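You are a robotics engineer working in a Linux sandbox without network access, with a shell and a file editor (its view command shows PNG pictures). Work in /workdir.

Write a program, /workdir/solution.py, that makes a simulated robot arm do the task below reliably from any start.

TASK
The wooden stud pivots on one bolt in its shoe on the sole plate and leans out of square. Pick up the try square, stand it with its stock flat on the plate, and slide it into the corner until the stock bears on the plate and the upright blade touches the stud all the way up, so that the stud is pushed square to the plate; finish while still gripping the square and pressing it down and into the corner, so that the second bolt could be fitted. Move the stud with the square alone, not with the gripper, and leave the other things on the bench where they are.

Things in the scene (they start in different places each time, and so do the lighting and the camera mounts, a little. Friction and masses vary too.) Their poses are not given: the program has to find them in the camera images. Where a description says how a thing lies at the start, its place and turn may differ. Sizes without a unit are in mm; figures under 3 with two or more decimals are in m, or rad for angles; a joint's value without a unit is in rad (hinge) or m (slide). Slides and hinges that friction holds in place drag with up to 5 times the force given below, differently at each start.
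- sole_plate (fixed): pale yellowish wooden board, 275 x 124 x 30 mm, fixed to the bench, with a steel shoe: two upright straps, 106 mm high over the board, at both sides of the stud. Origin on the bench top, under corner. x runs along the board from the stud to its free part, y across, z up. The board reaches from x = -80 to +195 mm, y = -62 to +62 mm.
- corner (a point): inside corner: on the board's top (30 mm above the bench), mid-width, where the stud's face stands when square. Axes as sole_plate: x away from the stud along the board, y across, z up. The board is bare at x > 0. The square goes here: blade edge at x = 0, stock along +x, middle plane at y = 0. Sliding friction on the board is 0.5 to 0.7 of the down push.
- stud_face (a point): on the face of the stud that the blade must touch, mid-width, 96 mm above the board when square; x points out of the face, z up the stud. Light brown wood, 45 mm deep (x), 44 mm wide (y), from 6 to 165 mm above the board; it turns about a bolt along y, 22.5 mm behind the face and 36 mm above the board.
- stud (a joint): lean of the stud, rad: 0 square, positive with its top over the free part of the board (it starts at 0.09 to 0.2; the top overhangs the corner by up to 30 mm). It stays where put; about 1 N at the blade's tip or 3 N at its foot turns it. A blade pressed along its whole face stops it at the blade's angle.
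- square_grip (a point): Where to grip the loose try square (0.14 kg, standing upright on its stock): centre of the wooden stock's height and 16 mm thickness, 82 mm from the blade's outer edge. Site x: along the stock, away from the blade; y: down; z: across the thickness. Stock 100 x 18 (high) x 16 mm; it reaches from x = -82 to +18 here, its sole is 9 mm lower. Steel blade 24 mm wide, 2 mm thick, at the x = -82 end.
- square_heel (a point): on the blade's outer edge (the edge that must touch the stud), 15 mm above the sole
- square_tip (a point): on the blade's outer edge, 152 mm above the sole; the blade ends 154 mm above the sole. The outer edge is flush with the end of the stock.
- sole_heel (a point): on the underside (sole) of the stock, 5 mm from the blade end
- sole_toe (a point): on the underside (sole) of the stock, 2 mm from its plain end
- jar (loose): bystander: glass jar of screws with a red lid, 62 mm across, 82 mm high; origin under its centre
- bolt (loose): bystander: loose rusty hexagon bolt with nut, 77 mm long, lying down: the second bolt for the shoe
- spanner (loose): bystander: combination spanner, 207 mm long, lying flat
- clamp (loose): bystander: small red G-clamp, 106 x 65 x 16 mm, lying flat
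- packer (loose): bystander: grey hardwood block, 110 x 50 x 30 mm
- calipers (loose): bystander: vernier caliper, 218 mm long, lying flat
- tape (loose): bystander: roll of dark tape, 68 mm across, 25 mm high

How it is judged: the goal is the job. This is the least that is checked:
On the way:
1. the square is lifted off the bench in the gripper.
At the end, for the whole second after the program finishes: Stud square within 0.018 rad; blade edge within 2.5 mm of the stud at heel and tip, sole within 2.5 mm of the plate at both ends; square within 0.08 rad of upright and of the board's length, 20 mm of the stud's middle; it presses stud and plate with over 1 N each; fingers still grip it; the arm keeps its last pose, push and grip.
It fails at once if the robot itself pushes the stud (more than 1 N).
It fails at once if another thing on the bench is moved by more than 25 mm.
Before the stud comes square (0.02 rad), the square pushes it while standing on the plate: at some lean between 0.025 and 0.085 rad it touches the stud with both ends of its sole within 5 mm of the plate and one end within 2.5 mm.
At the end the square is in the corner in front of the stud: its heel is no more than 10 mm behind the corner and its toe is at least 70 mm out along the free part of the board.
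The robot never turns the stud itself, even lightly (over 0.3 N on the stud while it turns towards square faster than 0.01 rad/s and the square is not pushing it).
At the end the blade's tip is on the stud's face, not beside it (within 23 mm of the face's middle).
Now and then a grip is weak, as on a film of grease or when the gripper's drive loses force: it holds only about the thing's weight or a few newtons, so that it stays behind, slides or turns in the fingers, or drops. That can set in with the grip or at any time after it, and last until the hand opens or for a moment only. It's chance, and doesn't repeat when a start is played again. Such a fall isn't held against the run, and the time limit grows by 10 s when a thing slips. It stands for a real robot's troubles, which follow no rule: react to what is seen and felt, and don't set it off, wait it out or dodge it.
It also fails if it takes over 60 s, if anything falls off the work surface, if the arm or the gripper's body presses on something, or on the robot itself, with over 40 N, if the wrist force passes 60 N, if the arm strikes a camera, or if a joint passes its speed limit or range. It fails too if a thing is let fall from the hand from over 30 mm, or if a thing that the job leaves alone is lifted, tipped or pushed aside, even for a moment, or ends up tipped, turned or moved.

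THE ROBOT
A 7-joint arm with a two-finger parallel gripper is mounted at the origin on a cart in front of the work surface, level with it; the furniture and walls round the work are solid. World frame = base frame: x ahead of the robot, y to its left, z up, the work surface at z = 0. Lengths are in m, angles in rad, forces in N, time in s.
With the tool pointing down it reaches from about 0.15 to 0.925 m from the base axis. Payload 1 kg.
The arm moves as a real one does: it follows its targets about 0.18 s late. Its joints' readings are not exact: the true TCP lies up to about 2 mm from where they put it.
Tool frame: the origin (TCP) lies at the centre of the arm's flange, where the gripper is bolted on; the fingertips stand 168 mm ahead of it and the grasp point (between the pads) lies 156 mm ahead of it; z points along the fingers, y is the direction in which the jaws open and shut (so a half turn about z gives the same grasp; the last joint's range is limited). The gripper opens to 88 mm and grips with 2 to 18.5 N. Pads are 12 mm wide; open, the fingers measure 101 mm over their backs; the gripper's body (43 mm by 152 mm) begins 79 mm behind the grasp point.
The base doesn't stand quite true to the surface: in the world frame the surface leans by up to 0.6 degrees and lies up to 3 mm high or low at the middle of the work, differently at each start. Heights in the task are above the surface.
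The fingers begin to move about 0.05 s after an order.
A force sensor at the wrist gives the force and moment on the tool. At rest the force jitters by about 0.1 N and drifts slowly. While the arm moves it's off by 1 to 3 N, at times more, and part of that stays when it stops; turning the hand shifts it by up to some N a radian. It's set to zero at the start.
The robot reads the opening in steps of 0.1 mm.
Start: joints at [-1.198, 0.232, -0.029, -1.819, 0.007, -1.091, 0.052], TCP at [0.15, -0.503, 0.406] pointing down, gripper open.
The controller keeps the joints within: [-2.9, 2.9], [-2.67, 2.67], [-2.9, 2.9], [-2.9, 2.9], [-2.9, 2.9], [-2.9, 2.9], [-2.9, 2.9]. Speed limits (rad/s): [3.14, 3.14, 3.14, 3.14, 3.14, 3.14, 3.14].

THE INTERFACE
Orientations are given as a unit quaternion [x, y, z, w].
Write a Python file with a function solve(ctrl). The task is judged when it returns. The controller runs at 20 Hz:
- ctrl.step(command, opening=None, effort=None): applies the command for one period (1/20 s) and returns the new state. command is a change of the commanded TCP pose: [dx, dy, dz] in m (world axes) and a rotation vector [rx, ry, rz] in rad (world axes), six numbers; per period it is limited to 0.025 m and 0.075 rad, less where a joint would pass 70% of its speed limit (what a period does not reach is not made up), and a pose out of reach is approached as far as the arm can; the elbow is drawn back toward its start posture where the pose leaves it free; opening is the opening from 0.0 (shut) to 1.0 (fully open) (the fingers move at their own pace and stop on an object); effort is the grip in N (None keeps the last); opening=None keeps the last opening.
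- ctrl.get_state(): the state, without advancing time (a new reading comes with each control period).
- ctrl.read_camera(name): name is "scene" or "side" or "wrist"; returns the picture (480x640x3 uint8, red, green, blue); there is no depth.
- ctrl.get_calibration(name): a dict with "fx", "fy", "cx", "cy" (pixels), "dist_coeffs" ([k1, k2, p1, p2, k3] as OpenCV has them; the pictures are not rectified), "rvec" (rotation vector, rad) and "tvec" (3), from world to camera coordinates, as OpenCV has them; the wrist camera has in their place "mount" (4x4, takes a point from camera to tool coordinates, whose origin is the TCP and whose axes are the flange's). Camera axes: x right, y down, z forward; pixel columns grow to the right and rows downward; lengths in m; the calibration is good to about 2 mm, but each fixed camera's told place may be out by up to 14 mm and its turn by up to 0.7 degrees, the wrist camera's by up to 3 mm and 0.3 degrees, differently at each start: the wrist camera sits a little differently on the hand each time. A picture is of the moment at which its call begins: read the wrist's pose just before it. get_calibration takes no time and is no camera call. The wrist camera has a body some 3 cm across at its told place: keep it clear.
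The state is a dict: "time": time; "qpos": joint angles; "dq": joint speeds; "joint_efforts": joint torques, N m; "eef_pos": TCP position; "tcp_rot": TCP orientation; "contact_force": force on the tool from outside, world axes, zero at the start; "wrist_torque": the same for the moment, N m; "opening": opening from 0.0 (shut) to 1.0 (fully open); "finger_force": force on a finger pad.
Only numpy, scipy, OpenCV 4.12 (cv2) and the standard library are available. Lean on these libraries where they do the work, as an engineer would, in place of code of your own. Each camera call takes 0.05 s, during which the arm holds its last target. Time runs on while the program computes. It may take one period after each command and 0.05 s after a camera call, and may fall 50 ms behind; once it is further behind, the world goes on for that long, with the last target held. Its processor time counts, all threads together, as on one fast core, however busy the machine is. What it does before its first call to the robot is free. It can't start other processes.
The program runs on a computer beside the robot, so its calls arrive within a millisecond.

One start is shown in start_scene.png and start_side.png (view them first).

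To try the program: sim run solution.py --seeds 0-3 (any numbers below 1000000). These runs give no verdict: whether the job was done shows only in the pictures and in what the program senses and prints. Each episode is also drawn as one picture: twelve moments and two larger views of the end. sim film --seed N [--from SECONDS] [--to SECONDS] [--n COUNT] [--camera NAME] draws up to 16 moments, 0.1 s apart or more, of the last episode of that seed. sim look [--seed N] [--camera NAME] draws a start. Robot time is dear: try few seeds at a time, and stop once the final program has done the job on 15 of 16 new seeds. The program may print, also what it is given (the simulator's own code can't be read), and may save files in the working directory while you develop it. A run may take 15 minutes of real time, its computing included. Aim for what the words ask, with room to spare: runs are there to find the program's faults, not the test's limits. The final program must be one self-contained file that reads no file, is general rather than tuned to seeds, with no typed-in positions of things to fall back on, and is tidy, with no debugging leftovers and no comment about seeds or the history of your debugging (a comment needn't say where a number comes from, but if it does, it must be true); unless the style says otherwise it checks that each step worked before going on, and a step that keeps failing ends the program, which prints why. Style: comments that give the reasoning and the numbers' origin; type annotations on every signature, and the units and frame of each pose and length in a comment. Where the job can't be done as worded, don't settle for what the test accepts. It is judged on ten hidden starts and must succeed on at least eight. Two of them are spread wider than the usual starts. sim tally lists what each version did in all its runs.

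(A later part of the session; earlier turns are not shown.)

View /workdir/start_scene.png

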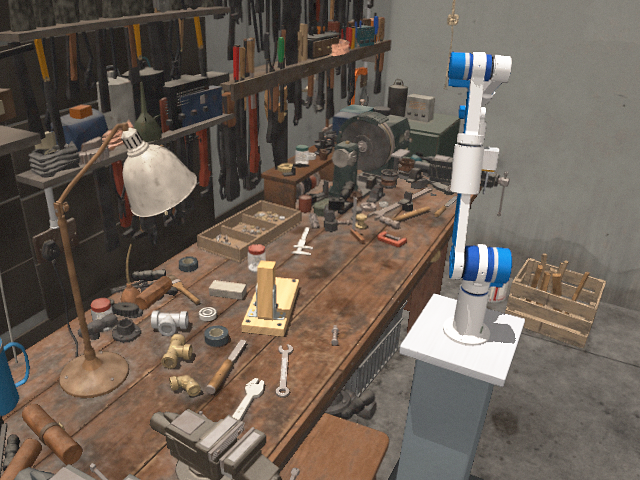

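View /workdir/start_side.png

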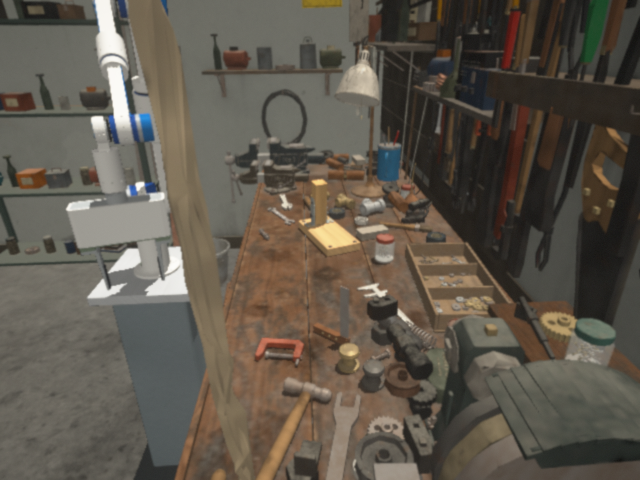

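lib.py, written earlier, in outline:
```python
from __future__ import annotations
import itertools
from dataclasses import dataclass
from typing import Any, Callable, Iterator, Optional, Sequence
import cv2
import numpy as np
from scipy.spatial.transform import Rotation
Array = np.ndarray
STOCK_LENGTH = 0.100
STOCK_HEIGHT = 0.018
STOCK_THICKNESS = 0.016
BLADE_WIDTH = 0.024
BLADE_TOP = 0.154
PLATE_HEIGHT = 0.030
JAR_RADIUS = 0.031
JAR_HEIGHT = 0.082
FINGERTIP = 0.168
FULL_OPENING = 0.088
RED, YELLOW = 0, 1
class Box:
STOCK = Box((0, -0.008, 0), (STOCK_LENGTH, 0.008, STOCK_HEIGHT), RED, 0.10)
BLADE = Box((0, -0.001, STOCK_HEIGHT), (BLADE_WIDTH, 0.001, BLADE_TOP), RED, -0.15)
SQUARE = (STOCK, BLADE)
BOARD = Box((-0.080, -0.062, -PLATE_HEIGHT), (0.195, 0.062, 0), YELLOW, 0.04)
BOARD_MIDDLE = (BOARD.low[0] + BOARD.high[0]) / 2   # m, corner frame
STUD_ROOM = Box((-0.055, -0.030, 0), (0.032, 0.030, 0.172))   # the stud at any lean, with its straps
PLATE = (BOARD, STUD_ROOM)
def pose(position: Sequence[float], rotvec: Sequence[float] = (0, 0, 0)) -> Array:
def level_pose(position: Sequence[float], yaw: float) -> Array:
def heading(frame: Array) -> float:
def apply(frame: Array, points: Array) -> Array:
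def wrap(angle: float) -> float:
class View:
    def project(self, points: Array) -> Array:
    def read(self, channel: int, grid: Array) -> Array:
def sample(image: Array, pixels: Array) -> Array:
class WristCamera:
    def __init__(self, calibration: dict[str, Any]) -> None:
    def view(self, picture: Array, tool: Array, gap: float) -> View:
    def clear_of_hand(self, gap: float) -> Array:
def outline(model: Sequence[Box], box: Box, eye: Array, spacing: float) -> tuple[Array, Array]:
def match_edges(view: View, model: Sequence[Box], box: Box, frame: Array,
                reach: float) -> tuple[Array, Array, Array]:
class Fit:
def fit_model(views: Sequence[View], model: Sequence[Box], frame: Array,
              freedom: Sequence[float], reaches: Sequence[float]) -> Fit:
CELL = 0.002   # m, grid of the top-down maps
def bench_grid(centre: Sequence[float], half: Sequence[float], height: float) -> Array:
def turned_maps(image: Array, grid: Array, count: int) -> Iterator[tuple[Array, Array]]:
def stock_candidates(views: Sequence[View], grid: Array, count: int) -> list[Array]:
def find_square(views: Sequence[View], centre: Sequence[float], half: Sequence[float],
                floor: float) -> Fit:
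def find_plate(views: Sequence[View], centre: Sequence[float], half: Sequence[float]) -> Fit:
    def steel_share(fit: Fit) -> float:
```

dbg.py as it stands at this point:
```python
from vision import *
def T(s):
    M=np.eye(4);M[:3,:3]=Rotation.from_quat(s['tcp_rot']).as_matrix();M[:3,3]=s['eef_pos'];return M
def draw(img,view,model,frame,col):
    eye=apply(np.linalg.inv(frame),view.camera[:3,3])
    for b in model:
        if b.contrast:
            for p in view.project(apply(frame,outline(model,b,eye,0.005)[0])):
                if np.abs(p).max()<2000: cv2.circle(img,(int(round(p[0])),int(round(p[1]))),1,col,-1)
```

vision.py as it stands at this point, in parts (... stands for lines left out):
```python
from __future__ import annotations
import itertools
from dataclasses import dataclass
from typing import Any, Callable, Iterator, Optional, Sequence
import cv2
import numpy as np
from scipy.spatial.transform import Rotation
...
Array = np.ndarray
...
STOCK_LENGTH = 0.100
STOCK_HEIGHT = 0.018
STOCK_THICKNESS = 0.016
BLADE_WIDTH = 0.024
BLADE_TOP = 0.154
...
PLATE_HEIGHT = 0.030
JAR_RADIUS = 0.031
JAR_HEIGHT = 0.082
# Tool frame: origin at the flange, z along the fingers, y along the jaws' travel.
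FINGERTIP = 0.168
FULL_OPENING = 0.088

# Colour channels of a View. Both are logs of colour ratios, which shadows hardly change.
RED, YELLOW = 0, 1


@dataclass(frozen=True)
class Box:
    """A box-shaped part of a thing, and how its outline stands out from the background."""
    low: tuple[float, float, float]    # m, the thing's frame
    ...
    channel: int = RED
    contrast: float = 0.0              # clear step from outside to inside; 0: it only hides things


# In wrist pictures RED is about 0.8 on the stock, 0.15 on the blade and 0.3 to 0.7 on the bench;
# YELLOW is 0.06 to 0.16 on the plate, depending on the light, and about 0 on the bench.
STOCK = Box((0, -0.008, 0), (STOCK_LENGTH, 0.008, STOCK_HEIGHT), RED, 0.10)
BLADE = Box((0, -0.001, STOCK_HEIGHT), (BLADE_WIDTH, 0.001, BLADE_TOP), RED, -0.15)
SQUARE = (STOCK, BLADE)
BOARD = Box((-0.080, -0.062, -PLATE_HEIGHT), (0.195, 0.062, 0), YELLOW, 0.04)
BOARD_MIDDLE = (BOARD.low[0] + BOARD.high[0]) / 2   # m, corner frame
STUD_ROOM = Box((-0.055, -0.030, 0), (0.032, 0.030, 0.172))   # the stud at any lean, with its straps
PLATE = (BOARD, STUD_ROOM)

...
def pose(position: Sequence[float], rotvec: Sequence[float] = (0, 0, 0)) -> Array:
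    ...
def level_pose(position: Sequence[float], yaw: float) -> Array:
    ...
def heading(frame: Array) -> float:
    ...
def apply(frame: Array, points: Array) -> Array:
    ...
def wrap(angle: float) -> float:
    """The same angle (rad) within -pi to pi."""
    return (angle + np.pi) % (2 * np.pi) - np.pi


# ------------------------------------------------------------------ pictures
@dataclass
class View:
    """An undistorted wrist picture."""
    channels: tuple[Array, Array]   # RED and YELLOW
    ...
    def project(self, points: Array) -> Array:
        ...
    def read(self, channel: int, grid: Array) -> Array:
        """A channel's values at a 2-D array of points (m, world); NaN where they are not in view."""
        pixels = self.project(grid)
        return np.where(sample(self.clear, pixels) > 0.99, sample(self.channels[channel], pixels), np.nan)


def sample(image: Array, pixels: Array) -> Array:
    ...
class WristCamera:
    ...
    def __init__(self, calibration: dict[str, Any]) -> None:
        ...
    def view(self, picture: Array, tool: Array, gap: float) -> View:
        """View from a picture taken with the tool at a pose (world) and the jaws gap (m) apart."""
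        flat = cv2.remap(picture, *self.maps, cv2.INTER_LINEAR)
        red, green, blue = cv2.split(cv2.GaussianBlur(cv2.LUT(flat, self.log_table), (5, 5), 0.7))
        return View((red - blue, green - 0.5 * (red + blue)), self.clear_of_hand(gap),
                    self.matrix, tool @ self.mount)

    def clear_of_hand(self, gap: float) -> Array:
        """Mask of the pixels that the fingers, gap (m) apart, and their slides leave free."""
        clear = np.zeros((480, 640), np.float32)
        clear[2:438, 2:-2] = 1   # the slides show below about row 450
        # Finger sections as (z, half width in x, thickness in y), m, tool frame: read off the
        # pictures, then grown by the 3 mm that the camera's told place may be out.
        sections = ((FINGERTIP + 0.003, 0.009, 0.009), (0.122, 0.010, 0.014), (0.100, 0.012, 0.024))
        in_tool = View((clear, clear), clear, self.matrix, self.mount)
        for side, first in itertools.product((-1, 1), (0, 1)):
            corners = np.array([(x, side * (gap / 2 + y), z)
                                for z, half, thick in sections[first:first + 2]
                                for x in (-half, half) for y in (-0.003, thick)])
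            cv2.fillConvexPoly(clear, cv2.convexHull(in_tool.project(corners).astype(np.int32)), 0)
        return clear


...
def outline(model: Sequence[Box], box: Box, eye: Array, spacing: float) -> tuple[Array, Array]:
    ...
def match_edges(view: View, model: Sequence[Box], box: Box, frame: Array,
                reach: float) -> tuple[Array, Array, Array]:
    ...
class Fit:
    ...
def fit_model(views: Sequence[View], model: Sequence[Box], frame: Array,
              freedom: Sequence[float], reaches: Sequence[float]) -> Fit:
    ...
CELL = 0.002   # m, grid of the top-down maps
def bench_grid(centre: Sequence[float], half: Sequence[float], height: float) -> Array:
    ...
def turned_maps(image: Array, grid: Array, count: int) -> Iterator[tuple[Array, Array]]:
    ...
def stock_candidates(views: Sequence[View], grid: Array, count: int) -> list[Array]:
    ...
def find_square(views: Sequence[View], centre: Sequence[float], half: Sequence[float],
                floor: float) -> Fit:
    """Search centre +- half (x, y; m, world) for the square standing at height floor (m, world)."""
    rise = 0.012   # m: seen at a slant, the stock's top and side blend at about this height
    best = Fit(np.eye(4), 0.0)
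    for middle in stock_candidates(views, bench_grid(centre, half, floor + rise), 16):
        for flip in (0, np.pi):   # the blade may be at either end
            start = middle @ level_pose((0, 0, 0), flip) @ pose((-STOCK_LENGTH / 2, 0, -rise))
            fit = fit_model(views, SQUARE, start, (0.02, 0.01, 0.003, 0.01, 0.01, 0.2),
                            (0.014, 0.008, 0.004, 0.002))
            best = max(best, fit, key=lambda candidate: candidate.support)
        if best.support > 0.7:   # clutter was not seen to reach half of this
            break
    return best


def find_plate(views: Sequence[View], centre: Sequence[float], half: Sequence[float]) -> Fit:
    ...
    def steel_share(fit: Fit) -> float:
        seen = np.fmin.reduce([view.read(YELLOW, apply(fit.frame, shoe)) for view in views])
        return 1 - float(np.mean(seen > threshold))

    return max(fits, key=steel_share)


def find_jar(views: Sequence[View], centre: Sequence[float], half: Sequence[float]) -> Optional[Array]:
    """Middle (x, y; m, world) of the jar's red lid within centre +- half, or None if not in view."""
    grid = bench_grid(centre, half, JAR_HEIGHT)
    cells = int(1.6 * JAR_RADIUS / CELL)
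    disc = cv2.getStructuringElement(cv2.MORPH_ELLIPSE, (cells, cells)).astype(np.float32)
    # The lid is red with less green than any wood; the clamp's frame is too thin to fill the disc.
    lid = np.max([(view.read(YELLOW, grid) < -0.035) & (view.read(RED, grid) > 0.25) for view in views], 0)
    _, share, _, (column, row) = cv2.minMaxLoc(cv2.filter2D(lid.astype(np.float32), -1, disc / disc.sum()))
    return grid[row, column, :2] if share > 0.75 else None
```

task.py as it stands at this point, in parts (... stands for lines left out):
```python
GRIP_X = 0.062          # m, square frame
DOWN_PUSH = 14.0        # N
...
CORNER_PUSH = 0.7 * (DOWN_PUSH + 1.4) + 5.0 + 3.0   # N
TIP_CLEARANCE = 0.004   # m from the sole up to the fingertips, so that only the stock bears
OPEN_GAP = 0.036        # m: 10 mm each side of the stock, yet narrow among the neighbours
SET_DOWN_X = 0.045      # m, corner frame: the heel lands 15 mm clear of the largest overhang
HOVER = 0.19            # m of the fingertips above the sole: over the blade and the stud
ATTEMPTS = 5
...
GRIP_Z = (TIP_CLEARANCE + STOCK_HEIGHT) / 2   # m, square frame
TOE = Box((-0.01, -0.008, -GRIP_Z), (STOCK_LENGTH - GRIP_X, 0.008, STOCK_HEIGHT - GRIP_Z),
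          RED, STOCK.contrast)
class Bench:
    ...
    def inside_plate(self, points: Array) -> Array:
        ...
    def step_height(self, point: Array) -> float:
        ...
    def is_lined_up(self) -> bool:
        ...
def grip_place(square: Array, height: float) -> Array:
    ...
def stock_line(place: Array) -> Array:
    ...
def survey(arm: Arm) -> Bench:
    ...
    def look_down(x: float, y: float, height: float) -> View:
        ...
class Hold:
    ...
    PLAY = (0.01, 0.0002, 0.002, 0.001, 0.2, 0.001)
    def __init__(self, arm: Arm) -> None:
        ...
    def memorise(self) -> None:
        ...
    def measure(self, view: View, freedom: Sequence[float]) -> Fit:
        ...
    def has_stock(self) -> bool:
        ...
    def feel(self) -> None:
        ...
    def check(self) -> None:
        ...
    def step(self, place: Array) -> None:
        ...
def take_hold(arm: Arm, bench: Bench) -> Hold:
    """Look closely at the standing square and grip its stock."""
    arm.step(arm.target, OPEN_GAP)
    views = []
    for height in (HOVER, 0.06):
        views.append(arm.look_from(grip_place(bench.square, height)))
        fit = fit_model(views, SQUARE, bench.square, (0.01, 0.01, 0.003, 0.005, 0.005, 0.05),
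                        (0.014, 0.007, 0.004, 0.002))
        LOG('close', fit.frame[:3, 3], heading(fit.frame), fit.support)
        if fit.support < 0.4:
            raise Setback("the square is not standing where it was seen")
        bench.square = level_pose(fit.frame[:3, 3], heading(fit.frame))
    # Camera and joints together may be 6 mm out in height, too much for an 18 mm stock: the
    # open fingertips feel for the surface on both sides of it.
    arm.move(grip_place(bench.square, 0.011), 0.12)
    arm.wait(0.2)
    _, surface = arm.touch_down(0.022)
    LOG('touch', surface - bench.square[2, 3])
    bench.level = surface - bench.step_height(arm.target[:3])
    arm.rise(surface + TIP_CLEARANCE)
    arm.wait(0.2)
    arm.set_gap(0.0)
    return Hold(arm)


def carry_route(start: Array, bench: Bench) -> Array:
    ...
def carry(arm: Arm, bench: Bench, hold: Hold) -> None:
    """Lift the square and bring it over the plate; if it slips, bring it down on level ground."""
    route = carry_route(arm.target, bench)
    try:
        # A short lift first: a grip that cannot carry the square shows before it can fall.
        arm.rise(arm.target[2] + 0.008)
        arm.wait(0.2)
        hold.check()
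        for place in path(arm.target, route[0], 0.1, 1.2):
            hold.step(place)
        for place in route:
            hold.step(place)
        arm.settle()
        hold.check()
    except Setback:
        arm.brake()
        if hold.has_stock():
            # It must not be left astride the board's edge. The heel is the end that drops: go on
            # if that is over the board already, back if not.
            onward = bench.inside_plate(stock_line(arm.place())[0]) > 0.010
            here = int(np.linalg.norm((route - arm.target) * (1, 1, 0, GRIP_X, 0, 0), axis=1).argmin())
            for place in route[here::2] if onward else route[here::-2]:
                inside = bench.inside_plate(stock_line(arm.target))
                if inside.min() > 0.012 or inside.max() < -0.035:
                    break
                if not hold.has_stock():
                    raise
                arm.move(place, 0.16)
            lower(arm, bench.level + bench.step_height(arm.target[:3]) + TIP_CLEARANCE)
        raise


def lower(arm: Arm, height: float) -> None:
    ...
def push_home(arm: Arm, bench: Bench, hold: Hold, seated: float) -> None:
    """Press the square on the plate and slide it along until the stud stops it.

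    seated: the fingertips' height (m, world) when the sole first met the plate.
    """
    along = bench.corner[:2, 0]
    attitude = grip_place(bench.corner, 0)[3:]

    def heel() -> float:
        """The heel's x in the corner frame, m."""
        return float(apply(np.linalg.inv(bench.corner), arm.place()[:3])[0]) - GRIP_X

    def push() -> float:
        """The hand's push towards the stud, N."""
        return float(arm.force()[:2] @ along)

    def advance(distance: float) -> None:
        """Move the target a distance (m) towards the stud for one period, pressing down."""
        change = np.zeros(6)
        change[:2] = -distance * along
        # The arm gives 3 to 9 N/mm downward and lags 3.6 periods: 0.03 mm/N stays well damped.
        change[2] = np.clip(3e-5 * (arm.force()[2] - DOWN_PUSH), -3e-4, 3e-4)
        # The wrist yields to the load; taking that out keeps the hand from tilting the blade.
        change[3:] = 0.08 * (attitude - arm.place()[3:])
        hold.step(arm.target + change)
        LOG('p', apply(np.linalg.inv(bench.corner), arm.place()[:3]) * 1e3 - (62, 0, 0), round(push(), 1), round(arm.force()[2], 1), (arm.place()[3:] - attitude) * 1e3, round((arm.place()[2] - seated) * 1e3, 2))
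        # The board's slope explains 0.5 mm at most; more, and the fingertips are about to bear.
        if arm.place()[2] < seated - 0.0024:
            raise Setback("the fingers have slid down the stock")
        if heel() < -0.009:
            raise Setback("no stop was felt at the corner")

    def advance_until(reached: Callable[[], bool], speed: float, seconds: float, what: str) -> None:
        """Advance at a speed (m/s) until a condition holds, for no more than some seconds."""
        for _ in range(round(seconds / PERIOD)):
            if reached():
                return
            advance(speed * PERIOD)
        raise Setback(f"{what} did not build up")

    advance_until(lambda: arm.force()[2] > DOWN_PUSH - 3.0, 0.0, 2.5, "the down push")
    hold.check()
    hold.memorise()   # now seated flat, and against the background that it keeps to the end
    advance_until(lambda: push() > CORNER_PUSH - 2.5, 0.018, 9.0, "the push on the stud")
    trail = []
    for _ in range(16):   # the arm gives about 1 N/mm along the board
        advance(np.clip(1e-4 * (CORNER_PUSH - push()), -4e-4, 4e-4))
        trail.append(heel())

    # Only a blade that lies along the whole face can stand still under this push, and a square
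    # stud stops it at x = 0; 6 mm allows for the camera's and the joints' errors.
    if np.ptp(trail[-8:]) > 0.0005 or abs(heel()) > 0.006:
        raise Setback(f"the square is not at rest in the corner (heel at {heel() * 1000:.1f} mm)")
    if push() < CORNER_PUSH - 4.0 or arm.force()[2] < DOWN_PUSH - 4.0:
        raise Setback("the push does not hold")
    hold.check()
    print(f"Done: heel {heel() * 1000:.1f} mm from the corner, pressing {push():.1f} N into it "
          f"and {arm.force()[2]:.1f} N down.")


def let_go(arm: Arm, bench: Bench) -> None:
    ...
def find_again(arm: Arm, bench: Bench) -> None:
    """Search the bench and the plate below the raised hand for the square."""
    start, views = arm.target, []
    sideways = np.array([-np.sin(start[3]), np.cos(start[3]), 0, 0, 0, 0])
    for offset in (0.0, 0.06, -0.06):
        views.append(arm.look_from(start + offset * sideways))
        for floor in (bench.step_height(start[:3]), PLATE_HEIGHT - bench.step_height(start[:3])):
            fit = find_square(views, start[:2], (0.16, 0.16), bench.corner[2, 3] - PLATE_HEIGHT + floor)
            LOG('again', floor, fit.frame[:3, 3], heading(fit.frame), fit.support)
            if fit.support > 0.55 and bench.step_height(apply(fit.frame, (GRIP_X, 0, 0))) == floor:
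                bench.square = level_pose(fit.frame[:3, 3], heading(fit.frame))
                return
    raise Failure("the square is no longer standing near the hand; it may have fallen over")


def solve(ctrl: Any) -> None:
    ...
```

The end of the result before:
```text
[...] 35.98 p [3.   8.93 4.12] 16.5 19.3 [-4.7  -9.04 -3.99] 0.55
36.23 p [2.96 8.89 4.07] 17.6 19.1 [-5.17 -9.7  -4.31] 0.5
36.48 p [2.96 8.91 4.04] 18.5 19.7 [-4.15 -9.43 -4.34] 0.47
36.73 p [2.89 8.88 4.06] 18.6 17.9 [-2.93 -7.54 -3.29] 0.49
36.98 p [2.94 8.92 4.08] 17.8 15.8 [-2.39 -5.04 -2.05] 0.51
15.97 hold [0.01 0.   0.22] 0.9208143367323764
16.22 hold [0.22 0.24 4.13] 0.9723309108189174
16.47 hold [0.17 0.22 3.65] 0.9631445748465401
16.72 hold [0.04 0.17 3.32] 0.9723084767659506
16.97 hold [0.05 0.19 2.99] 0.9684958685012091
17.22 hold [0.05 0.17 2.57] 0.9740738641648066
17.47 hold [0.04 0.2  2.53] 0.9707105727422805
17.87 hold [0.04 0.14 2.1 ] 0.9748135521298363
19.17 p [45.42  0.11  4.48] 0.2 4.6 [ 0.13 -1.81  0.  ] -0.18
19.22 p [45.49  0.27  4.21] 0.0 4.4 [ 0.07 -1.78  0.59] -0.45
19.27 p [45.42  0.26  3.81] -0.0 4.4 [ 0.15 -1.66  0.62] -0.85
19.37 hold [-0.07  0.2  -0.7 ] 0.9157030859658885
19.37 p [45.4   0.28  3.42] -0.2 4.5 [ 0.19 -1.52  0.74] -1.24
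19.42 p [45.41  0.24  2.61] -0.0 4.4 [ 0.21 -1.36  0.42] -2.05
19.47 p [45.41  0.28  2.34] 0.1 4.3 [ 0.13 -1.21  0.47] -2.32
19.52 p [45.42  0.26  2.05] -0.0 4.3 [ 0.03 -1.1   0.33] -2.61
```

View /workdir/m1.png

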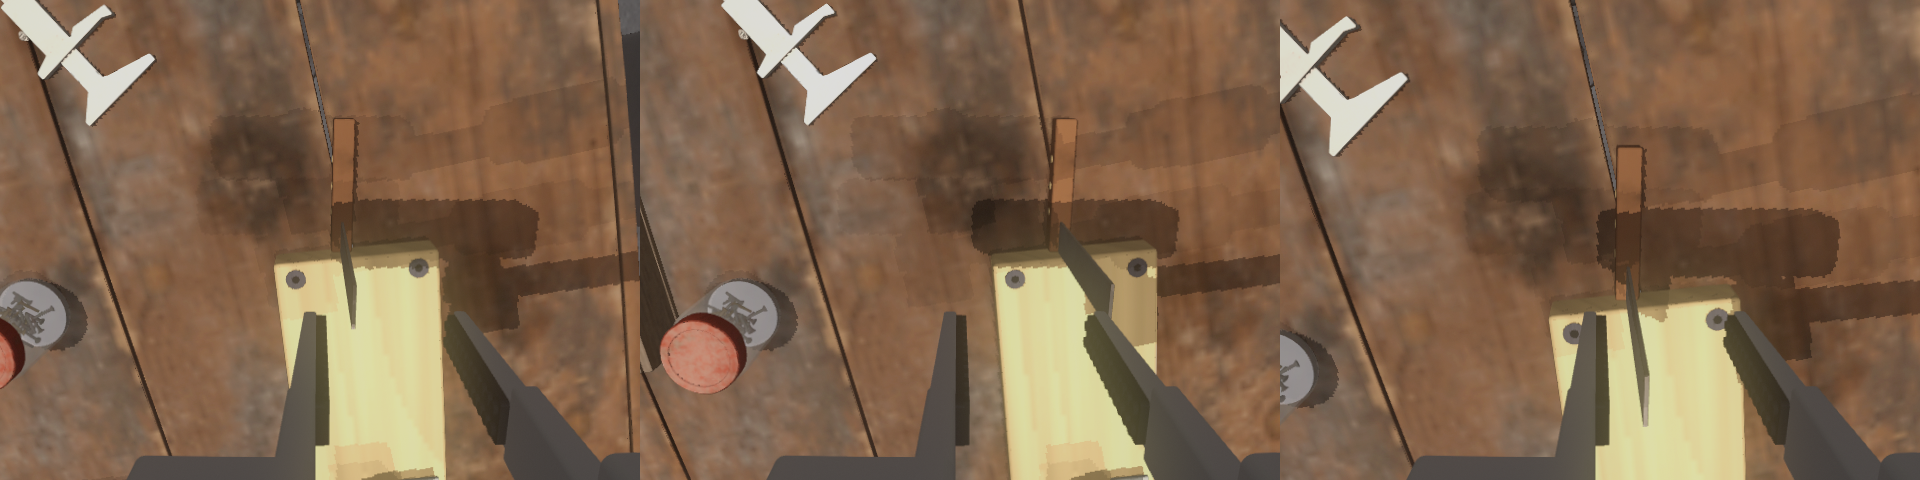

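```bash
cd /workdir; cat > t6.py <<'E'
import pickle,glob,sys
from lib import *
from dbg import T
cv2.setNumThreads(1)
def views(D,ims):
    cam=WristCamera(D['cal'] if 'mount' in D['cal'] else D['cal']['wrist']);return [cam.view(i,T(s),s['opening']*.088) for s,i in ims]
out=[]
for f in sorted(glob.glob('data/*.pkl')):
    D=pickle.load(open(f,'rb'));V=views(D,D['views'] if 'views' in D else D['ims'][:4])
    out.append(round(find_square(V,(0.48,-.12),(.28,.55),0).support,2))
print(out)
D=pickle.load(open('data/r466549.pkl','rb'));V=views(D,[x for x in D['ims'] if x[0]['time']>18][:3])
for v in V:
    for fl in(0,.03):
        q=find_square([v],(.47,-.05),(.16,.16),fl);print(fl,q.frame[:3,3].round(3),round(heading(q.frame),2),round(q.support,2))
E
cat vision.py robot.py task.py > lib.py; python3 t6.py
python3 - <<'E'
s=open('vision.py').read()
s=s.replace('''Both are logs of colour ratios, which shadows hardly change.
RED, YELLOW = 0, 1''','''All are logs of colour ratios, which shadows hardly change.
# WOOD mixes the other two, so that steel is low in it against the bench and the board alike.
RED, YELLOW, WOOD = 0, 1, 2''').replace("BLADE_TOP), RED, -0.15)","BLADE_TOP), WOOD, -0.15)")
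s=s.replace("tuple[Array, Array]   # RED and YELLOW","tuple[Array, ...]     # RED, YELLOW and WOOD")
s=s.replace('''        return View((red - blue, green - 0.5 * (red + blue)), self.clear_of_hand(gap),
''','''        redness, yellowness = red - blue, green - 0.5 * (red + blue)
        return View((redness, yellowness, redness + 3 * yellowness), self.clear_of_hand(gap),
''').replace("View((clear, clear), clear,","View((), clear,")
open('vision.py','w').write(s)
E
cat vision.py robot.py task.py > lib.py; python3 t6.py
```

```text
[0.91, 0.84, 0.58, 0.86, 0.81, 0.92, 0.96, 0.91, 0.85, 0.81, 0.92, 0.9, 0.8, 0.86, 0.84, 0.87, 0.86, 0.88, 0.95, 0.95, 0.79, 0.95, 0.89]
0 [ 0.482 -0.008 -0.001] -1.8 0.49
0.03 [ 0.482 -0.016  0.025] -1.79 0.41
0 [ 0.481 -0.008 -0.001] -1.8 0.68
0.03 [ 0.483 -0.01   0.017] -1.78 0.46
0 [ 0.473 -0.047  0.001] 1.35 0.42
0.03 [ 0.475 -0.052  0.029] 1.38 0.37
[0.83, 0.84, 0.59, 0.86, 0.85, 0.95, 0.94, 0.91, 0.85, 0.87, 0.93, 0.9, 0.83, 0.89, 0.84, 0.87, 0.5, 0.88, 0.95, 0.94, 0.78, 0.97, 0.89]
0 [ 0.482 -0.008 -0.001] -1.8 0.69
0.03 [ 0.482 -0.009  0.026] -1.77 0.58
0 [ 0.481 -0.008 -0.001] -1.8 0.68
0.03 [ 0.483 -0.01   0.017] -1.78 0.48
0 [ 0.482 -0.007 -0.002] -1.8 0.75
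0.03 [ 0.482 -0.01   0.023] -1.77 0.61
```

```bash
cd /workdir; cat > t7.py <<'E'
import pickle,glob,sys
from lib import *
from dbg import T,draw
f=sorted(glob.glob('data/*.pkl'))[16];print(f)
D=pickle.load(open(f,'rb'));cam=WristCamera(D['cal']);V=[cam.view(i,T(s),s['opening']*.088) for s,i in D['ims'][:5]]
q=find_square(V[:4],(0.48,-.12),(.28,.55),0);print(q.frame[:3,3],heading(q.frame),q.support)
for k in range(3):
    q2=fit_model(V[:4],SQUARE,q.frame if k==0 else q2.frame,(0.02, 0.01, 0.003, 0.01, 0.01, 0.2),(0.014, 0.008, 0.004, 0.002));print(q2.frame[:3,3],q2.support)
i=cv2.remap(D['ims'][0][1],*cam.maps,1);draw(i,V[0],SQUARE,q.frame,(0,255,0))
c=lambda a:cv2.applyColorMap(np.uint8(np.clip(a/1.2*255,0,255)),cv2.COLORMAP_TURBO)
cv2.imwrite('m1.png',cv2.resize(np.hstack([x[40:280,150:400] for x in(i[...,::-1],c(V[0].channels[0]),c(V[0].channels[2]))]),None,fx=2.5,fy=2.5))
E
python3 t7.py
```

View /workdir/m1.png

```text
data/r471494.pkl
[ 0.46660049 -0.47825165 -0.00093555] 1.7376546151267072 0.5013823422518644
[ 0.46748756 -0.47746491 -0.00602265] 0.8413975108753551
[ 0.46760756 -0.47705279 -0.00878041] 0.8249079840523856
[ 0.46766626 -0.47682197 -0.01027352] 0.8181875773838588
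```

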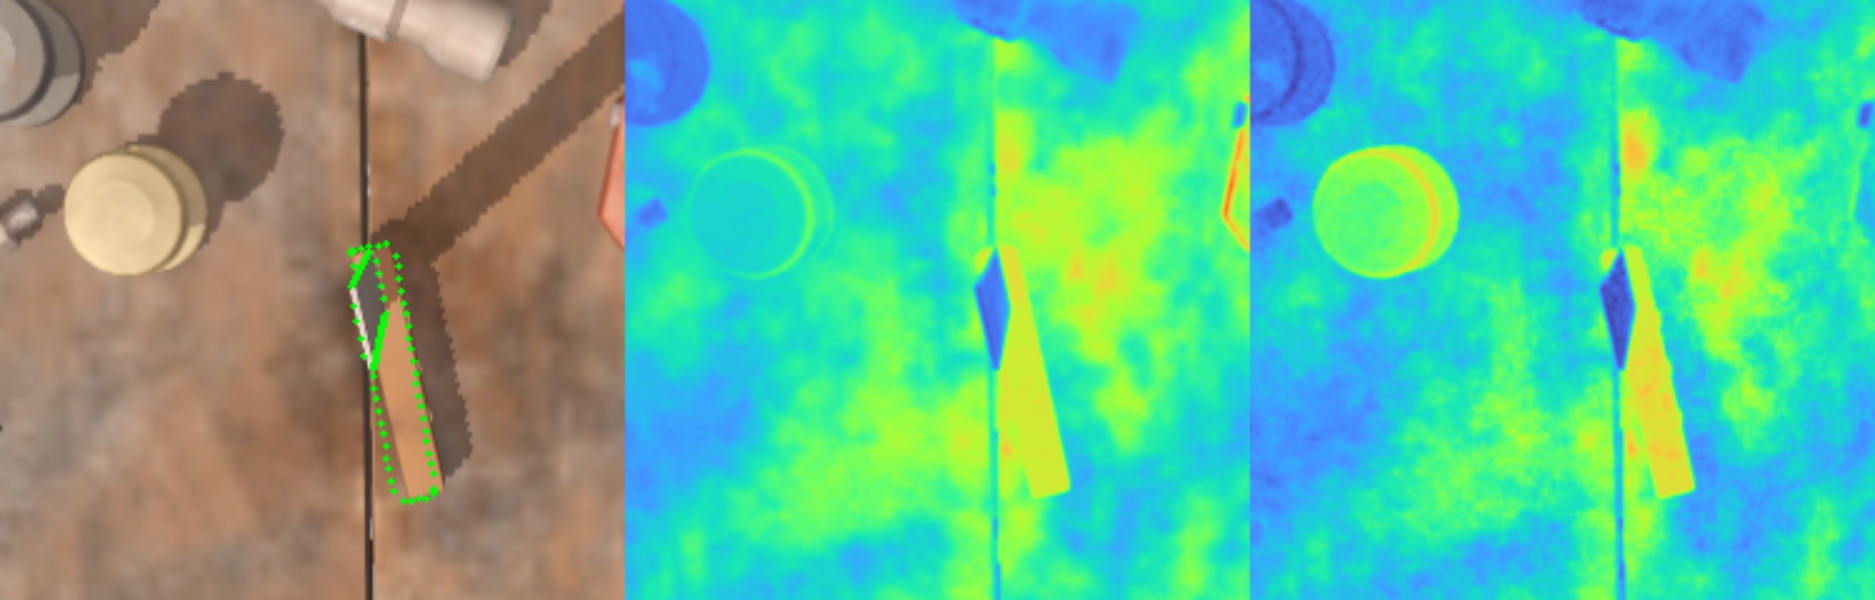

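```bash
cd /workdir; python3 - <<'E'
s=open('vision.py').read()
s=s.replace('''            best = max(best, fit, key''','''            if fit.support > 0.25:   # promising: worth a second pass from where the first ended
                fit = fit_model(views, SQUARE, fit.frame, (0.01, 0.01, 0.001, 0.005, 0.005, 0.1),
                                (0.008, 0.004, 0.002))
            best = max(best, fit, key''').replace("# clutter was not seen to reach half of this","# the square mostly scores over 0.8, clutter under 0.3")
s=s.replace('''def find_jar(views: Sequence[View], centre: Sequence[float], half: Sequence[float]) -> Optional[Array]:''','''def find_jar(views: Sequence[View], centre: Sequence[float],
             half: Sequence[float]) -> Optional[Array]:''')
s=s.replace('''    lid = np.max([(view.read(YELLOW, grid) < -0.035) & (view.read(RED, grid) > 0.25) for view in views], 0)
    _, share, _, (column, row) = cv2.minMaxLoc(cv2.filter2D(lid.astype(np.float32), -1, disc / disc.sum()))
''','''    lid = np.max([(view.read(YELLOW, grid) < -0.035) & (view.read(RED, grid) > 0.25)
                  for view in views], 0).astype(np.float32)
    _, share, _, (column, row) = cv2.minMaxLoc(cv2.filter2D(lid, -1, disc / disc.sum()))
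''')
s=s.replace('''        return np.where(sample(self.clear, pixels) > 0.99, sample(self.channels[channel], pixels), np.nan)''','''        return np.where(sample(self.clear, pixels) > 0.99,
                        sample(self.channels[channel], pixels), np.nan)''')
s='''"""Square a leaning stud with a try square.

The wrist camera finds the plate and the square by fitting box models to colour edges. The hand,
always pointing down, grips the stock, carries it low to the plate, and slides it into the corner
under a regulated down push. The grip is watched throughout; after a slip the square is put down,
found again and gripped afresh.
"""
'''+s
open('vision.py','w').write(s)
s=open('task.py').read()
s=s.replace("bench.square, 0.011), 0.12","bench.square, 0.013), 0.12").replace("_, surface = arm.touch_down(0.022)","_, surface = arm.touch_down(0.025)")
s=s.replace("heel() < -0.009","heel() < -0.011").replace("abs(heel()) > 0.006","abs(heel()) > 0.008").replace("6 mm allows","8 mm allows")
s=s.replace('''            here = int(np.linalg.norm((route - arm.target) * (1, 1, 0, GRIP_X, 0, 0), axis=1).argmin())
''','''            away = (route - arm.target) * (1, 1, 0, GRIP_X, 0, 0)   # m; yaw by the heel's sweep
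            here = int(np.linalg.norm(away, axis=1).argmin())
''')
a=s.index("    for offset in (0.0, 0.06");b=s.index("            LOG('again'")
s=s[:a]+'''    below = bench.step_height(start[:3])
    for offset in (0.0, 0.06, -0.06):   # m
        views.append(arm.look_from(start + offset * sideways))
        for floor in (below, PLATE_HEIGHT - below):   # m above the bench, the likelier one first
            fit = find_square(views, start[:2], (0.16, 0.16),
                              bench.corner[2, 3] - PLATE_HEIGHT + floor)
'''+s[b:]
open('task.py','w').write(s)
E
cat vision.py robot.py task.py > lib.py; python3 t6.py; grep -v '^ *LOG(\|^ *AFTER(' lib.py > solution.py; python3 -m pyflakes solution.py; awk 'length>104{print FILENAME": "FNR}' solution.py; sed -n '/- the arm$/,$p' solution.py
```

```text
[0.83, 0.85, 0.58, 0.86, 0.86, 0.93, 0.92, 0.9, 0.86, 0.81, 0.94, 0.9, 0.83, 0.89, 0.84, 0.87, 0.84, 0.87, 0.96, 0.95, 0.78, 0.97, 0.88]
0 [ 0.482 -0.008 -0.001] -1.8 0.69
0.03 [ 0.482 -0.009  0.025] -1.77 0.58
0 [ 0.481 -0.008 -0.001] -1.8 0.68
0.03 [ 0.482 -0.009  0.016] -1.77 0.5
0 [ 0.482 -0.007 -0.002] -1.8 0.75
0.03 [ 0.482 -0.01   0.022] -1.77 0.64
# ------------------------------------------------------------------ the arm
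PERIOD = 0.05       # s
FULL_GRIP = 18.5    # N
BUMP = 15.0         # N; the sensor's own offset was seen to change by 7 N over a half turn
GRAZE = 1.0         # N, less than the square's weight of 1.4 N
TOUCH = 3.0         # N, well above the sensor's drift during a slow, short move
CREEP = 0.008       # m/s; with a lag of 0.18 s and about 5 N/mm, a touch overshoots by 7 N


class Failure(Exception):
    """A step did not work; the text says why."""


class Setback(Failure):
    """A failure that letting go, looking again and a fresh grip may cure."""


def hand_pose(place: Array) -> Array:
    """Tool pose (world) for a place: fingertips' x, y, z (m, world), then yaw, pitch, roll (rad).

    With no pitch or roll the fingers point down and the camera's side has the heading yaw.
    """
    result = np.eye(4)
    result[:3, :3] = Rotation.from_euler("ZYX", place[3:] + (0, 0, np.pi)).as_matrix()
    result[:3, 3] = place[:3] - FINGERTIP * result[:3, 2]
    return result


def place_at(tips: Sequence[float], yaw: float, pitch: float = 0.0, roll: float = 0.0) -> Array:
    """A place (see hand_pose) with the yaw unwound to what the last joint can reach.

    That joint is at the middle of its range when the yaw points away from the base. It stops
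    0.24 rad short of a half turn; the controller makes up the rest with the elbow.
    """
    outward = np.arctan2(tips[1], tips[0])
    return np.array([*tips, outward + wrap(yaw - outward), pitch, roll])


def path(start: Array, goal: Array, speed: float, turn_rate: float) -> Array:
    """Places (see hand_pose), one per period, from start to goal; peak speeds in m/s and rad/s."""
    change = goal - start
    seconds = max(np.linalg.norm(change[:3]) / speed, np.linalg.norm(change[3:]) / turn_rate)
    cruise = max(2, int(np.ceil(seconds / PERIOD)))
    pace = np.convolve(np.ones(cruise), np.ones(min(cruise, 6)))   # trapezoid, ramps up to 0.3 s
    return start + np.cumsum(pace / pace.sum())[:, None] * change


class Arm:
    """Motion, touch and sight on top of the controller."""

    def __init__(self, ctrl: Any) -> None:
        self.ctrl = ctrl
        self.camera = WristCamera(ctrl.get_calibration("wrist"))
        self.state = ctrl.get_state()
        self.target = np.zeros(6)   # commanded place, see hand_pose
        self.target = self.place()
        self.bias = np.zeros(3)     # N, world

    def tool(self) -> Array:
        """Measured pose of the tool in the world."""
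        return pose(self.state["eef_pos"], Rotation.from_quat(self.state["tcp_rot"]).as_rotvec())

    def place(self) -> Array:
        """Measured place (see hand_pose), with the angles unwound to the commanded ones."""
        tool = self.tool()
        angles = Rotation.from_matrix(tool[:3, :3]).as_euler("ZYX") - (0, 0, np.pi)
        return np.r_[apply(tool, (0, 0, FINGERTIP)), self.target[3:] + wrap(angles - self.target[3:])]

    def gap(self) -> float:
        """Distance between the pads, m."""
        return self.state["opening"] * FULL_OPENING

    def force(self) -> Array:
        """Force on the hand (N, world) since the last tare."""
        return self.state["contact_force"] - self.bias

    def step(self, place: Array, gap: Optional[float] = None) -> None:
        """Command a place (see hand_pose), and a jaw gap (m) if given, for one period."""
        old, new = hand_pose(self.target), hand_pose(place)
        turn = Rotation.from_matrix(new[:3, :3] @ old[:3, :3].T).as_rotvec()
        opening = None if gap is None else gap / FULL_OPENING
        self.state = self.ctrl.step(np.r_[new[:3, 3] - old[:3, 3], turn], opening, FULL_GRIP)
        self.target = np.array(place)

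    def wait(self, seconds: float) -> None:
        """Hold the target."""
        for _ in range(round(seconds / PERIOD)):
            self.step(self.target)

    def tare(self) -> None:
        """Take the present force as zero: the sensor's offset changes with every move."""
        readings = []
        for _ in range(3):
            self.step(self.target)
            readings.append(self.state["contact_force"])
        self.bias = np.mean(readings, 0)

    def look(self) -> View:
        """Take a wrist picture."""
        self.state = self.ctrl.get_state()
        return self.camera.view(self.ctrl.read_camera("wrist"), self.tool(), self.gap())

    def move(self, goal: Array, speed: float = 0.3, turn_rate: float = 1.3) -> None:
        """Go to a place through free air, without waiting for the arm to catch up."""
        before = self.force()
        for place in path(self.target, goal, speed, turn_rate):
            self.step(place)
            if np.linalg.norm(self.force()) > np.linalg.norm(before) + BUMP:
                raise Setback("the hand bumped into something")

    def rise(self, height: float) -> None:
        """Move the fingertips straight up or down to a height (m, world)."""
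        self.move(np.r_[self.target[:2], height, self.target[3:]], 0.2)

    def set_gap(self, gap: float) -> None:
        """Move the jaws to a gap (m), or until they stop on something."""
        self.step(self.target, gap)
        self.wait(0.1)
        for _ in range(20):
            before = self.gap()
            self.step(self.target)
            if abs(self.gap() - before) < 0.0003:
                return

    def touch_down(self, depth: float) -> tuple[float, float]:
        """Creep down by up to depth (m) until something bears.

        Returns the fingertips' heights (m, world) where the force began to rise and where it was
        firm; they differ if what is held gave way in between.
        """
        self.tare()
        first = float(self.place()[2])
        for _ in range(int(depth / (CREEP * PERIOD))):
            self.step(self.target - (0, 0, CREEP * PERIOD, 0, 0, 0))
            if self.force()[2] < GRAZE:
                first = float(self.place()[2])
            if self.force()[2] > TOUCH:
                return first, float(self.place()[2])
        raise Setback("no surface was felt under the hand")

    def brake(self) -> None:
        """Stop where the arm is, instead of where its lag would still take it."""
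        for place in np.linspace(self.target, np.r_[self.place()[:4], 0, 0], 5)[[2, 3, 4]]:
            self.step(place)
        self.wait(0.2)

    def settle(self) -> None:
        """Wait for the arm to reach its target, making up what the controller's limits cut off."""
        goal = self.target
        for _ in range(3):
            self.wait(0.35)   # twice the arm's lag
            error = self.place() - goal
            if np.linalg.norm(error[:3]) < 0.003 and np.linalg.norm(error[3:]) < 0.012:
                return
            self.wait(0.2)
            self.target = self.place()
            self.move(goal, 0.1, 0.5)
        raise Failure("the arm does not reach its target")

    def look_from(self, place: Array) -> View:
        """Take a wrist picture at rest at a place (see hand_pose)."""
        self.move(place)
        self.settle()
        return self.look()


# ------------------------------------------------------------------ the job
# The stud may resist with 5 N at the blade's tip, 0.14 m above the pads: 0.7 N m that would lift
# the heel. The pads cannot be trusted with that, so the down push has to hold it by its lever to
# the toe. At the suggested grip (x = 82 mm) that lever is 18 mm and needs over 25 N; at 62 mm it
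# needs 14 N, and the gripper's body still clears the blade by 16 mm.
GRIP_X = 0.062          # m, square frame
DOWN_PUSH = 14.0        # N
# Beats the worst board friction (0.7 of push and weight) and the worst stud by 3 N.
CORNER_PUSH = 0.7 * (DOWN_PUSH + 1.4) + 5.0 + 3.0   # N
TIP_CLEARANCE = 0.004   # m from the sole up to the fingertips, so that only the stock bears
OPEN_GAP = 0.036        # m: 10 mm each side of the stock, yet narrow among the neighbours
SET_DOWN_X = 0.045      # m, corner frame: the heel lands 15 mm clear of the largest overhang
HOVER = 0.19            # m of the fingertips above the sole: over the blade and the stud
ATTEMPTS = 5

# Grip frame: the square's frame moved to the middle of the pads' contact.
GRIP_Z = (TIP_CLEARANCE + STOCK_HEIGHT) / 2   # m, square frame
TOE = Box((-0.01, -0.008, -GRIP_Z), (STOCK_LENGTH - GRIP_X, 0.008, STOCK_HEIGHT - GRIP_Z),
          RED, STOCK.contrast)


@dataclass
class Bench:
    """What has been found so far, in the world frame."""
    corner: Array          # pose
    square: Array          # pose when last seen or put down
    jar: Optional[Array]   # x, y in m
    level: float = 0.0     # m, fingertip height at which the bench is felt

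    def inside_plate(self, points: Array) -> Array:
        """How far (m) points (m, world) lie inside the board's outline; negative outside."""
        local = apply(np.linalg.inv(self.corner), points)[..., :2]
        return np.minimum(local - BOARD.low[:2], BOARD.high[:2] - local).min(-1)

    def step_height(self, point: Array) -> float:
        """Height (m) above the bench of the surface under a point (m, world)."""
        return PLATE_HEIGHT if self.inside_plate(point) > 0 else 0.0

    def is_lined_up(self) -> bool:
        """Whether the square stands on the plate so that it only has to slide along."""
        local = np.linalg.inv(self.corner) @ self.square
        return bool(-0.01 < local[0, 3] < 0.1 and abs(local[1, 3]) < 0.008
                    and abs(heading(local)) < 0.04)


def grip_place(square: Array, height: float) -> Array:
    """Place (see hand_pose) with the fingertips a height (m) above the sole of a square (world).

    The camera goes on the toe's side; on the other it would strike the blade.
    """
    return place_at(apply(square, (GRIP_X, 0, height)), heading(square))


def stock_line(place: Array) -> Array:
    """Points (m, world) along the held stock, from heel to toe, with the hand at a place."""
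    along = np.linspace(0, STOCK_LENGTH, 6) - GRIP_X
    return apply(level_pose(place[:3], place[3]), np.outer(along, (1, 0, 0)))


def survey(arm: Arm) -> Bench:
    """Find the plate, the square and the jar from above."""
    def look_down(x: float, y: float, height: float) -> View:
        """Picture with the fingertips at x, y, height (m, world), facing along the bench."""
        return arm.look_from(place_at((x, y, height), -np.pi / 2))

    # Three overlapping pictures cover the open part of the bench, centre +- half (m, world).
    centre, half = (0.48, -0.12), (0.28, 0.55)
    arm.step(arm.target, 0.0)   # shut fingers hide the least
    views = [look_down(x, y, 0.37) for x, y in ((0.43, -0.45), (0.50, -0.22), (0.44, 0.03))]
    plate = find_plate(views, centre, half)
    if plate.support < 0.2:
        raise Failure("cannot find the sole plate")
    # Once more from nearer, with the whole board in view and clear of the fingers.
    middle = apply(plate.frame, (BOARD_MIDDLE, 0, 0))
    views.append(look_down(middle[0] - 0.02, middle[1] - 0.04, 0.32))
    plate = find_plate(views[1:], middle[:2], (0.25, 0.25))
    if plate.support < 0.6:
        raise Failure("the sole plate's outline does not match")

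    square = find_square(views, centre, half, 0.0)
    for x, y in ((0.55, -0.10), (0.38, -0.20), (0.55, -0.38), (0.38, -0.50)):
        if square.support > 0.5:
            break
        views.append(look_down(x, y, 0.30))
        square = find_square(views[-2:], centre, half, 0.0)
    if square.support <= 0.5:
        raise Failure("cannot find the square")
    return Bench(level_pose(plate.frame[:3, 3], heading(plate.frame)),
                 level_pose(square.frame[:3, 3], heading(square.frame)),
                 find_jar(views, centre, (0.40, 0.55)))


class Hold:
    """Watches the gripped square: the wrist camera sees the stock's toe beyond the fingers."""

    # Between shut pads the stock can only slide along, slide up or down, and pitch (see fit_model).
    PLAY = (0.01, 0.0002, 0.002, 0.001, 0.2, 0.001)

    def __init__(self, arm: Arm) -> None:
        self.arm = arm
        self.periods = 0
        # Pose of the grip frame in the tool frame: first as meant, then as the camera sees it.
        self.seat = pose((0, 0, FINGERTIP + TIP_CLEARANCE - GRIP_Z), (np.pi, 0, 0))
        self.memorise()

    def memorise(self) -> None:
        """Take the stock's present place in the fingers as the one to watch."""
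        self.feel()
        view = self.arm.look()
        for freedom in ((0.006, 0.004, 0.004, 0.001, 0.01, 0.02), self.PLAY, self.PLAY):
            self.seat = self.measure(view, freedom).frame

    def measure(self, view: View, freedom: Sequence[float]) -> Fit:
        """Fit the grip frame's pose in the tool frame; see fit_model for freedom."""
        tool = view.camera @ np.linalg.inv(self.arm.camera.mount)
        fit = fit_model([view], (TOE,), tool @ self.seat, freedom, (0.006, 0.002))
        return Fit(np.linalg.inv(tool) @ fit.frame, fit.support)

    def has_stock(self) -> bool:
        """Whether the pads are shut on something as thick as the stock."""
        return abs(self.arm.gap() - STOCK_THICKNESS) < 0.0015

    def feel(self) -> None:
        """Raise Setback unless the pads squeeze the stock firmly."""
        if not self.has_stock():
            raise Setback("the stock is not between the pads")
        if self.arm.state["finger_force"] < 0.75 * FULL_GRIP:
            raise Setback("the grip has lost its force")

    def check(self) -> None:
        """Raise Setback if the square has moved in the fingers, by two pictures running."""
        self.feel()
        toe = (TOE.high[0], 0, 0)
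        for _ in range(2):
            fit = self.measure(self.arm.look(), self.PLAY)
            shift = apply(np.linalg.inv(self.seat) @ fit.frame, toe) - toe
            # As the background changes, a firm grip's readings wander by 0.6 mm along the stock
            # and 3 mm in height; a swing moves the toe by 8 mm or more.
            if fit.support > 0.2 and abs(shift[0]) < 0.002 and abs(shift[2]) < 0.005:
                return
        raise Setback("the square has moved in the fingers")

    def step(self, place: Array) -> None:
        """Command a place for one period; feel the grip each time and look at it every fourth."""
        self.arm.step(place)
        self.periods += 1
        if self.periods % 4:
            self.feel()
        else:
            self.check()


def take_hold(arm: Arm, bench: Bench) -> Hold:
    """Look closely at the standing square and grip its stock."""
    arm.step(arm.target, OPEN_GAP)
    views = []
    for height in (HOVER, 0.06):
        views.append(arm.look_from(grip_place(bench.square, height)))
        fit = fit_model(views, SQUARE, bench.square, (0.01, 0.01, 0.003, 0.005, 0.005, 0.05),
                        (0.014, 0.007, 0.004, 0.002))
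        if fit.support < 0.4:
            raise Setback("the square is not standing where it was seen")
        bench.square = level_pose(fit.frame[:3, 3], heading(fit.frame))
    # Camera and joints together may be 6 mm out in height, too much for an 18 mm stock: the
    # open fingertips feel for the surface on both sides of it.
    arm.move(grip_place(bench.square, 0.013), 0.12)
    arm.wait(0.2)
    _, surface = arm.touch_down(0.025)
    bench.level = surface - bench.step_height(arm.target[:3])
    arm.rise(surface + TIP_CLEARANCE)
    arm.wait(0.2)
    arm.set_gap(0.0)
    return Hold(arm)


def carry_route(start: Array, bench: Bench) -> Array:
    """Places, one per period, that take the held square from a place to just above the plate.

    The route stays as low as it can, so that a square that swings or slides in the fingers lands
    at once on its heel instead of tumbling.
    """
    # The hand finishes turning 35 mm further out, where its body cannot sweep into the stud.
    lined_up, goal = (grip_place(bench.corner @ pose((x, 0, 0)), 0)
                      for x in (SET_DOWN_X + 0.035, SET_DOWN_X))
    start = np.r_[start[:2], goal[2], start[3:]]
    route = np.vstack([path(start, lined_up, 0.16, 1.2), path(lined_up, goal, 0.12, 1.2)])
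    lines = np.array([stock_line(place) for place in route])
    # Sole heights above the bench, m. The highest flat thing round the square is the 16 mm clamp.
    sole = np.where(bench.inside_plate(lines).max(1) > -0.020, PLATE_HEIGHT + 0.010, 0.022)
    if bench.jar is not None:
        near = np.linalg.norm(lines[..., :2] - bench.jar, axis=2).min(1) < JAR_RADIUS + 0.030
        sole[near] = JAR_HEIGHT + 0.012
    index = np.arange(len(route))
    sole = (sole - 0.004 * np.abs(index - index[:, None])).max(1)   # ramps of 4 mm a period
    route[:, 2] = bench.level + TIP_CLEARANCE + sole
    return route


def carry(arm: Arm, bench: Bench, hold: Hold) -> None:
    """Lift the square and bring it over the plate; if it slips, bring it down on level ground."""
    route = carry_route(arm.target, bench)
    try:
        # A short lift first: a grip that cannot carry the square shows before it can fall.
        arm.rise(arm.target[2] + 0.008)
        arm.wait(0.2)
        hold.check()
        for place in path(arm.target, route[0], 0.1, 1.2):
            hold.step(place)
        for place in route:
            hold.step(place)
        arm.settle()
        hold.check()
    except Setback:
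        arm.brake()
        if hold.has_stock():
            # It must not be left astride the board's edge. The heel is the end that drops: go on
            # if that is over the board already, back if not.
            onward = bench.inside_plate(stock_line(arm.place())[0]) > 0.010
            away = (route - arm.target) * (1, 1, 0, GRIP_X, 0, 0)   # m; yaw by the heel's sweep
            here = int(np.linalg.norm(away, axis=1).argmin())
            for place in route[here::2] if onward else route[here::-2]:
                inside = bench.inside_plate(stock_line(arm.target))
                if inside.min() > 0.012 or inside.max() < -0.035:
                    break
                if not hold.has_stock():
                    raise
                arm.move(place, 0.16)
            lower(arm, bench.level + bench.step_height(arm.target[:3]) + TIP_CLEARANCE)
        raise


def lower(arm: Arm, height: float) -> None:
    """Lower the fingertips to a height (m, world), or until what they hold bears firmly."""
    before = arm.force()[2]
    while arm.target[2] > height and arm.force()[2] < before + 8.0:
        arm.step(arm.target - (0, 0, 0.025 * PERIOD, 0, 0, 0))
    arm.wait(0.25)


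def push_home(arm: Arm, bench: Bench, hold: Hold, seated: float) -> None:
    """Press the square on the plate and slide it along until the stud stops it.

    seated: the fingertips' height (m, world) when the sole first met the plate.
    """
    along = bench.corner[:2, 0]
    attitude = grip_place(bench.corner, 0)[3:]

    def heel() -> float:
        """The heel's x in the corner frame, m."""
        return float(apply(np.linalg.inv(bench.corner), arm.place()[:3])[0]) - GRIP_X

    def push() -> float:
        """The hand's push towards the stud, N."""
        return float(arm.force()[:2] @ along)

    def advance(distance: float) -> None:
        """Move the target a distance (m) towards the stud for one period, pressing down."""
        change = np.zeros(6)
        change[:2] = -distance * along
        # The arm gives 3 to 9 N/mm downward and lags 3.6 periods: 0.03 mm/N stays well damped.
        change[2] = np.clip(3e-5 * (arm.force()[2] - DOWN_PUSH), -3e-4, 3e-4)
        # The wrist yields to the load; taking that out keeps the hand from tilting the blade.
        change[3:] = 0.08 * (attitude - arm.place()[3:])
        hold.step(arm.target + change)
        # The board's slope explains 0.5 mm at most; more, and the fingertips are about to bear.
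        if arm.place()[2] < seated - 0.0024:
            raise Setback("the fingers have slid down the stock")
        if heel() < -0.011:
            raise Setback("no stop was felt at the corner")

    def advance_until(reached: Callable[[], bool], speed: float, seconds: float, what: str) -> None:
        """Advance at a speed (m/s) until a condition holds, for no more than some seconds."""
        for _ in range(round(seconds / PERIOD)):
            if reached():
                return
            advance(speed * PERIOD)
        raise Setback(f"{what} did not build up")

    advance_until(lambda: arm.force()[2] > DOWN_PUSH - 3.0, 0.0, 2.5, "the down push")
    hold.check()
    hold.memorise()   # now seated flat, and against the background that it keeps to the end
    advance_until(lambda: push() > CORNER_PUSH - 2.5, 0.018, 9.0, "the push on the stud")
    trail = []
    for _ in range(16):   # the arm gives about 1 N/mm along the board
        advance(np.clip(1e-4 * (CORNER_PUSH - push()), -4e-4, 4e-4))
        trail.append(heel())

    # Only a blade that lies along the whole face can stand still under this push, and a square
    # stud stops it at x = 0; 8 mm allows for the camera's and the joints' errors.
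    if np.ptp(trail[-8:]) > 0.0005 or abs(heel()) > 0.008:
        raise Setback(f"the square is not at rest in the corner (heel at {heel() * 1000:.1f} mm)")
    if push() < CORNER_PUSH - 4.0 or arm.force()[2] < DOWN_PUSH - 4.0:
        raise Setback("the push does not hold")
    hold.check()
    print(f"Done: heel {heel() * 1000:.1f} mm from the corner, pressing {push():.1f} N into it "
          f"and {arm.force()[2]:.1f} N down.")


def let_go(arm: Arm, bench: Bench) -> None:
    """Unload the arm, open the hand and withdraw it straight up."""
    arm.wait(0.1)
    # 2 mm up: fingertips that have slid down to the surface would jam on it as they open.
    arm.move(np.r_[arm.place()[:3] + (0, 0, 0.002), arm.target[3], 0, 0], 0.1)
    arm.wait(0.25)
    arm.set_gap(OPEN_GAP)
    arm.rise(bench.level + PLATE_HEIGHT + HOVER + 0.03)


def find_again(arm: Arm, bench: Bench) -> None:
    """Search the bench and the plate below the raised hand for the square."""
    start, views = arm.target, []
    sideways = np.array([-np.sin(start[3]), np.cos(start[3]), 0, 0, 0, 0])
    below = bench.step_height(start[:3])
    for offset in (0.0, 0.06, -0.06):   # m
        views.append(arm.look_from(start + offset * sideways))
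        for floor in (below, PLATE_HEIGHT - below):   # m above the bench, the likelier one first
            fit = find_square(views, start[:2], (0.16, 0.16),
                              bench.corner[2, 3] - PLATE_HEIGHT + floor)
            if fit.support > 0.55 and bench.step_height(apply(fit.frame, (GRIP_X, 0, 0))) == floor:
                bench.square = level_pose(fit.frame[:3, 3], heading(fit.frame))
                return
    raise Failure("the square is no longer standing near the hand; it may have fallen over")


def solve(ctrl: Any) -> None:
    """Square the stud with the try square, and end pressing it into the corner."""
    cv2.setNumThreads(1)
    arm = Arm(ctrl)
    try:
        bench = survey(arm)
        for _ in range(ATTEMPTS):
            try:
                hold = take_hold(arm, bench)
                seated = float(arm.place()[2])
                if not bench.is_lined_up():
                    carry(arm, bench, hold)
                    seated, _ = arm.touch_down(0.022)
                push_home(arm, bench, hold, seated)
                return
            except Setback as reason:
                print(f"At {arm.state['time']:.1f} s {reason}; letting go.")
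                let_go(arm, bench)
                find_again(arm, bench)
        raise Failure(f"{ATTEMPTS} attempts failed")
    except Failure as reason:
        print(f"Stopped: {reason}.")
```

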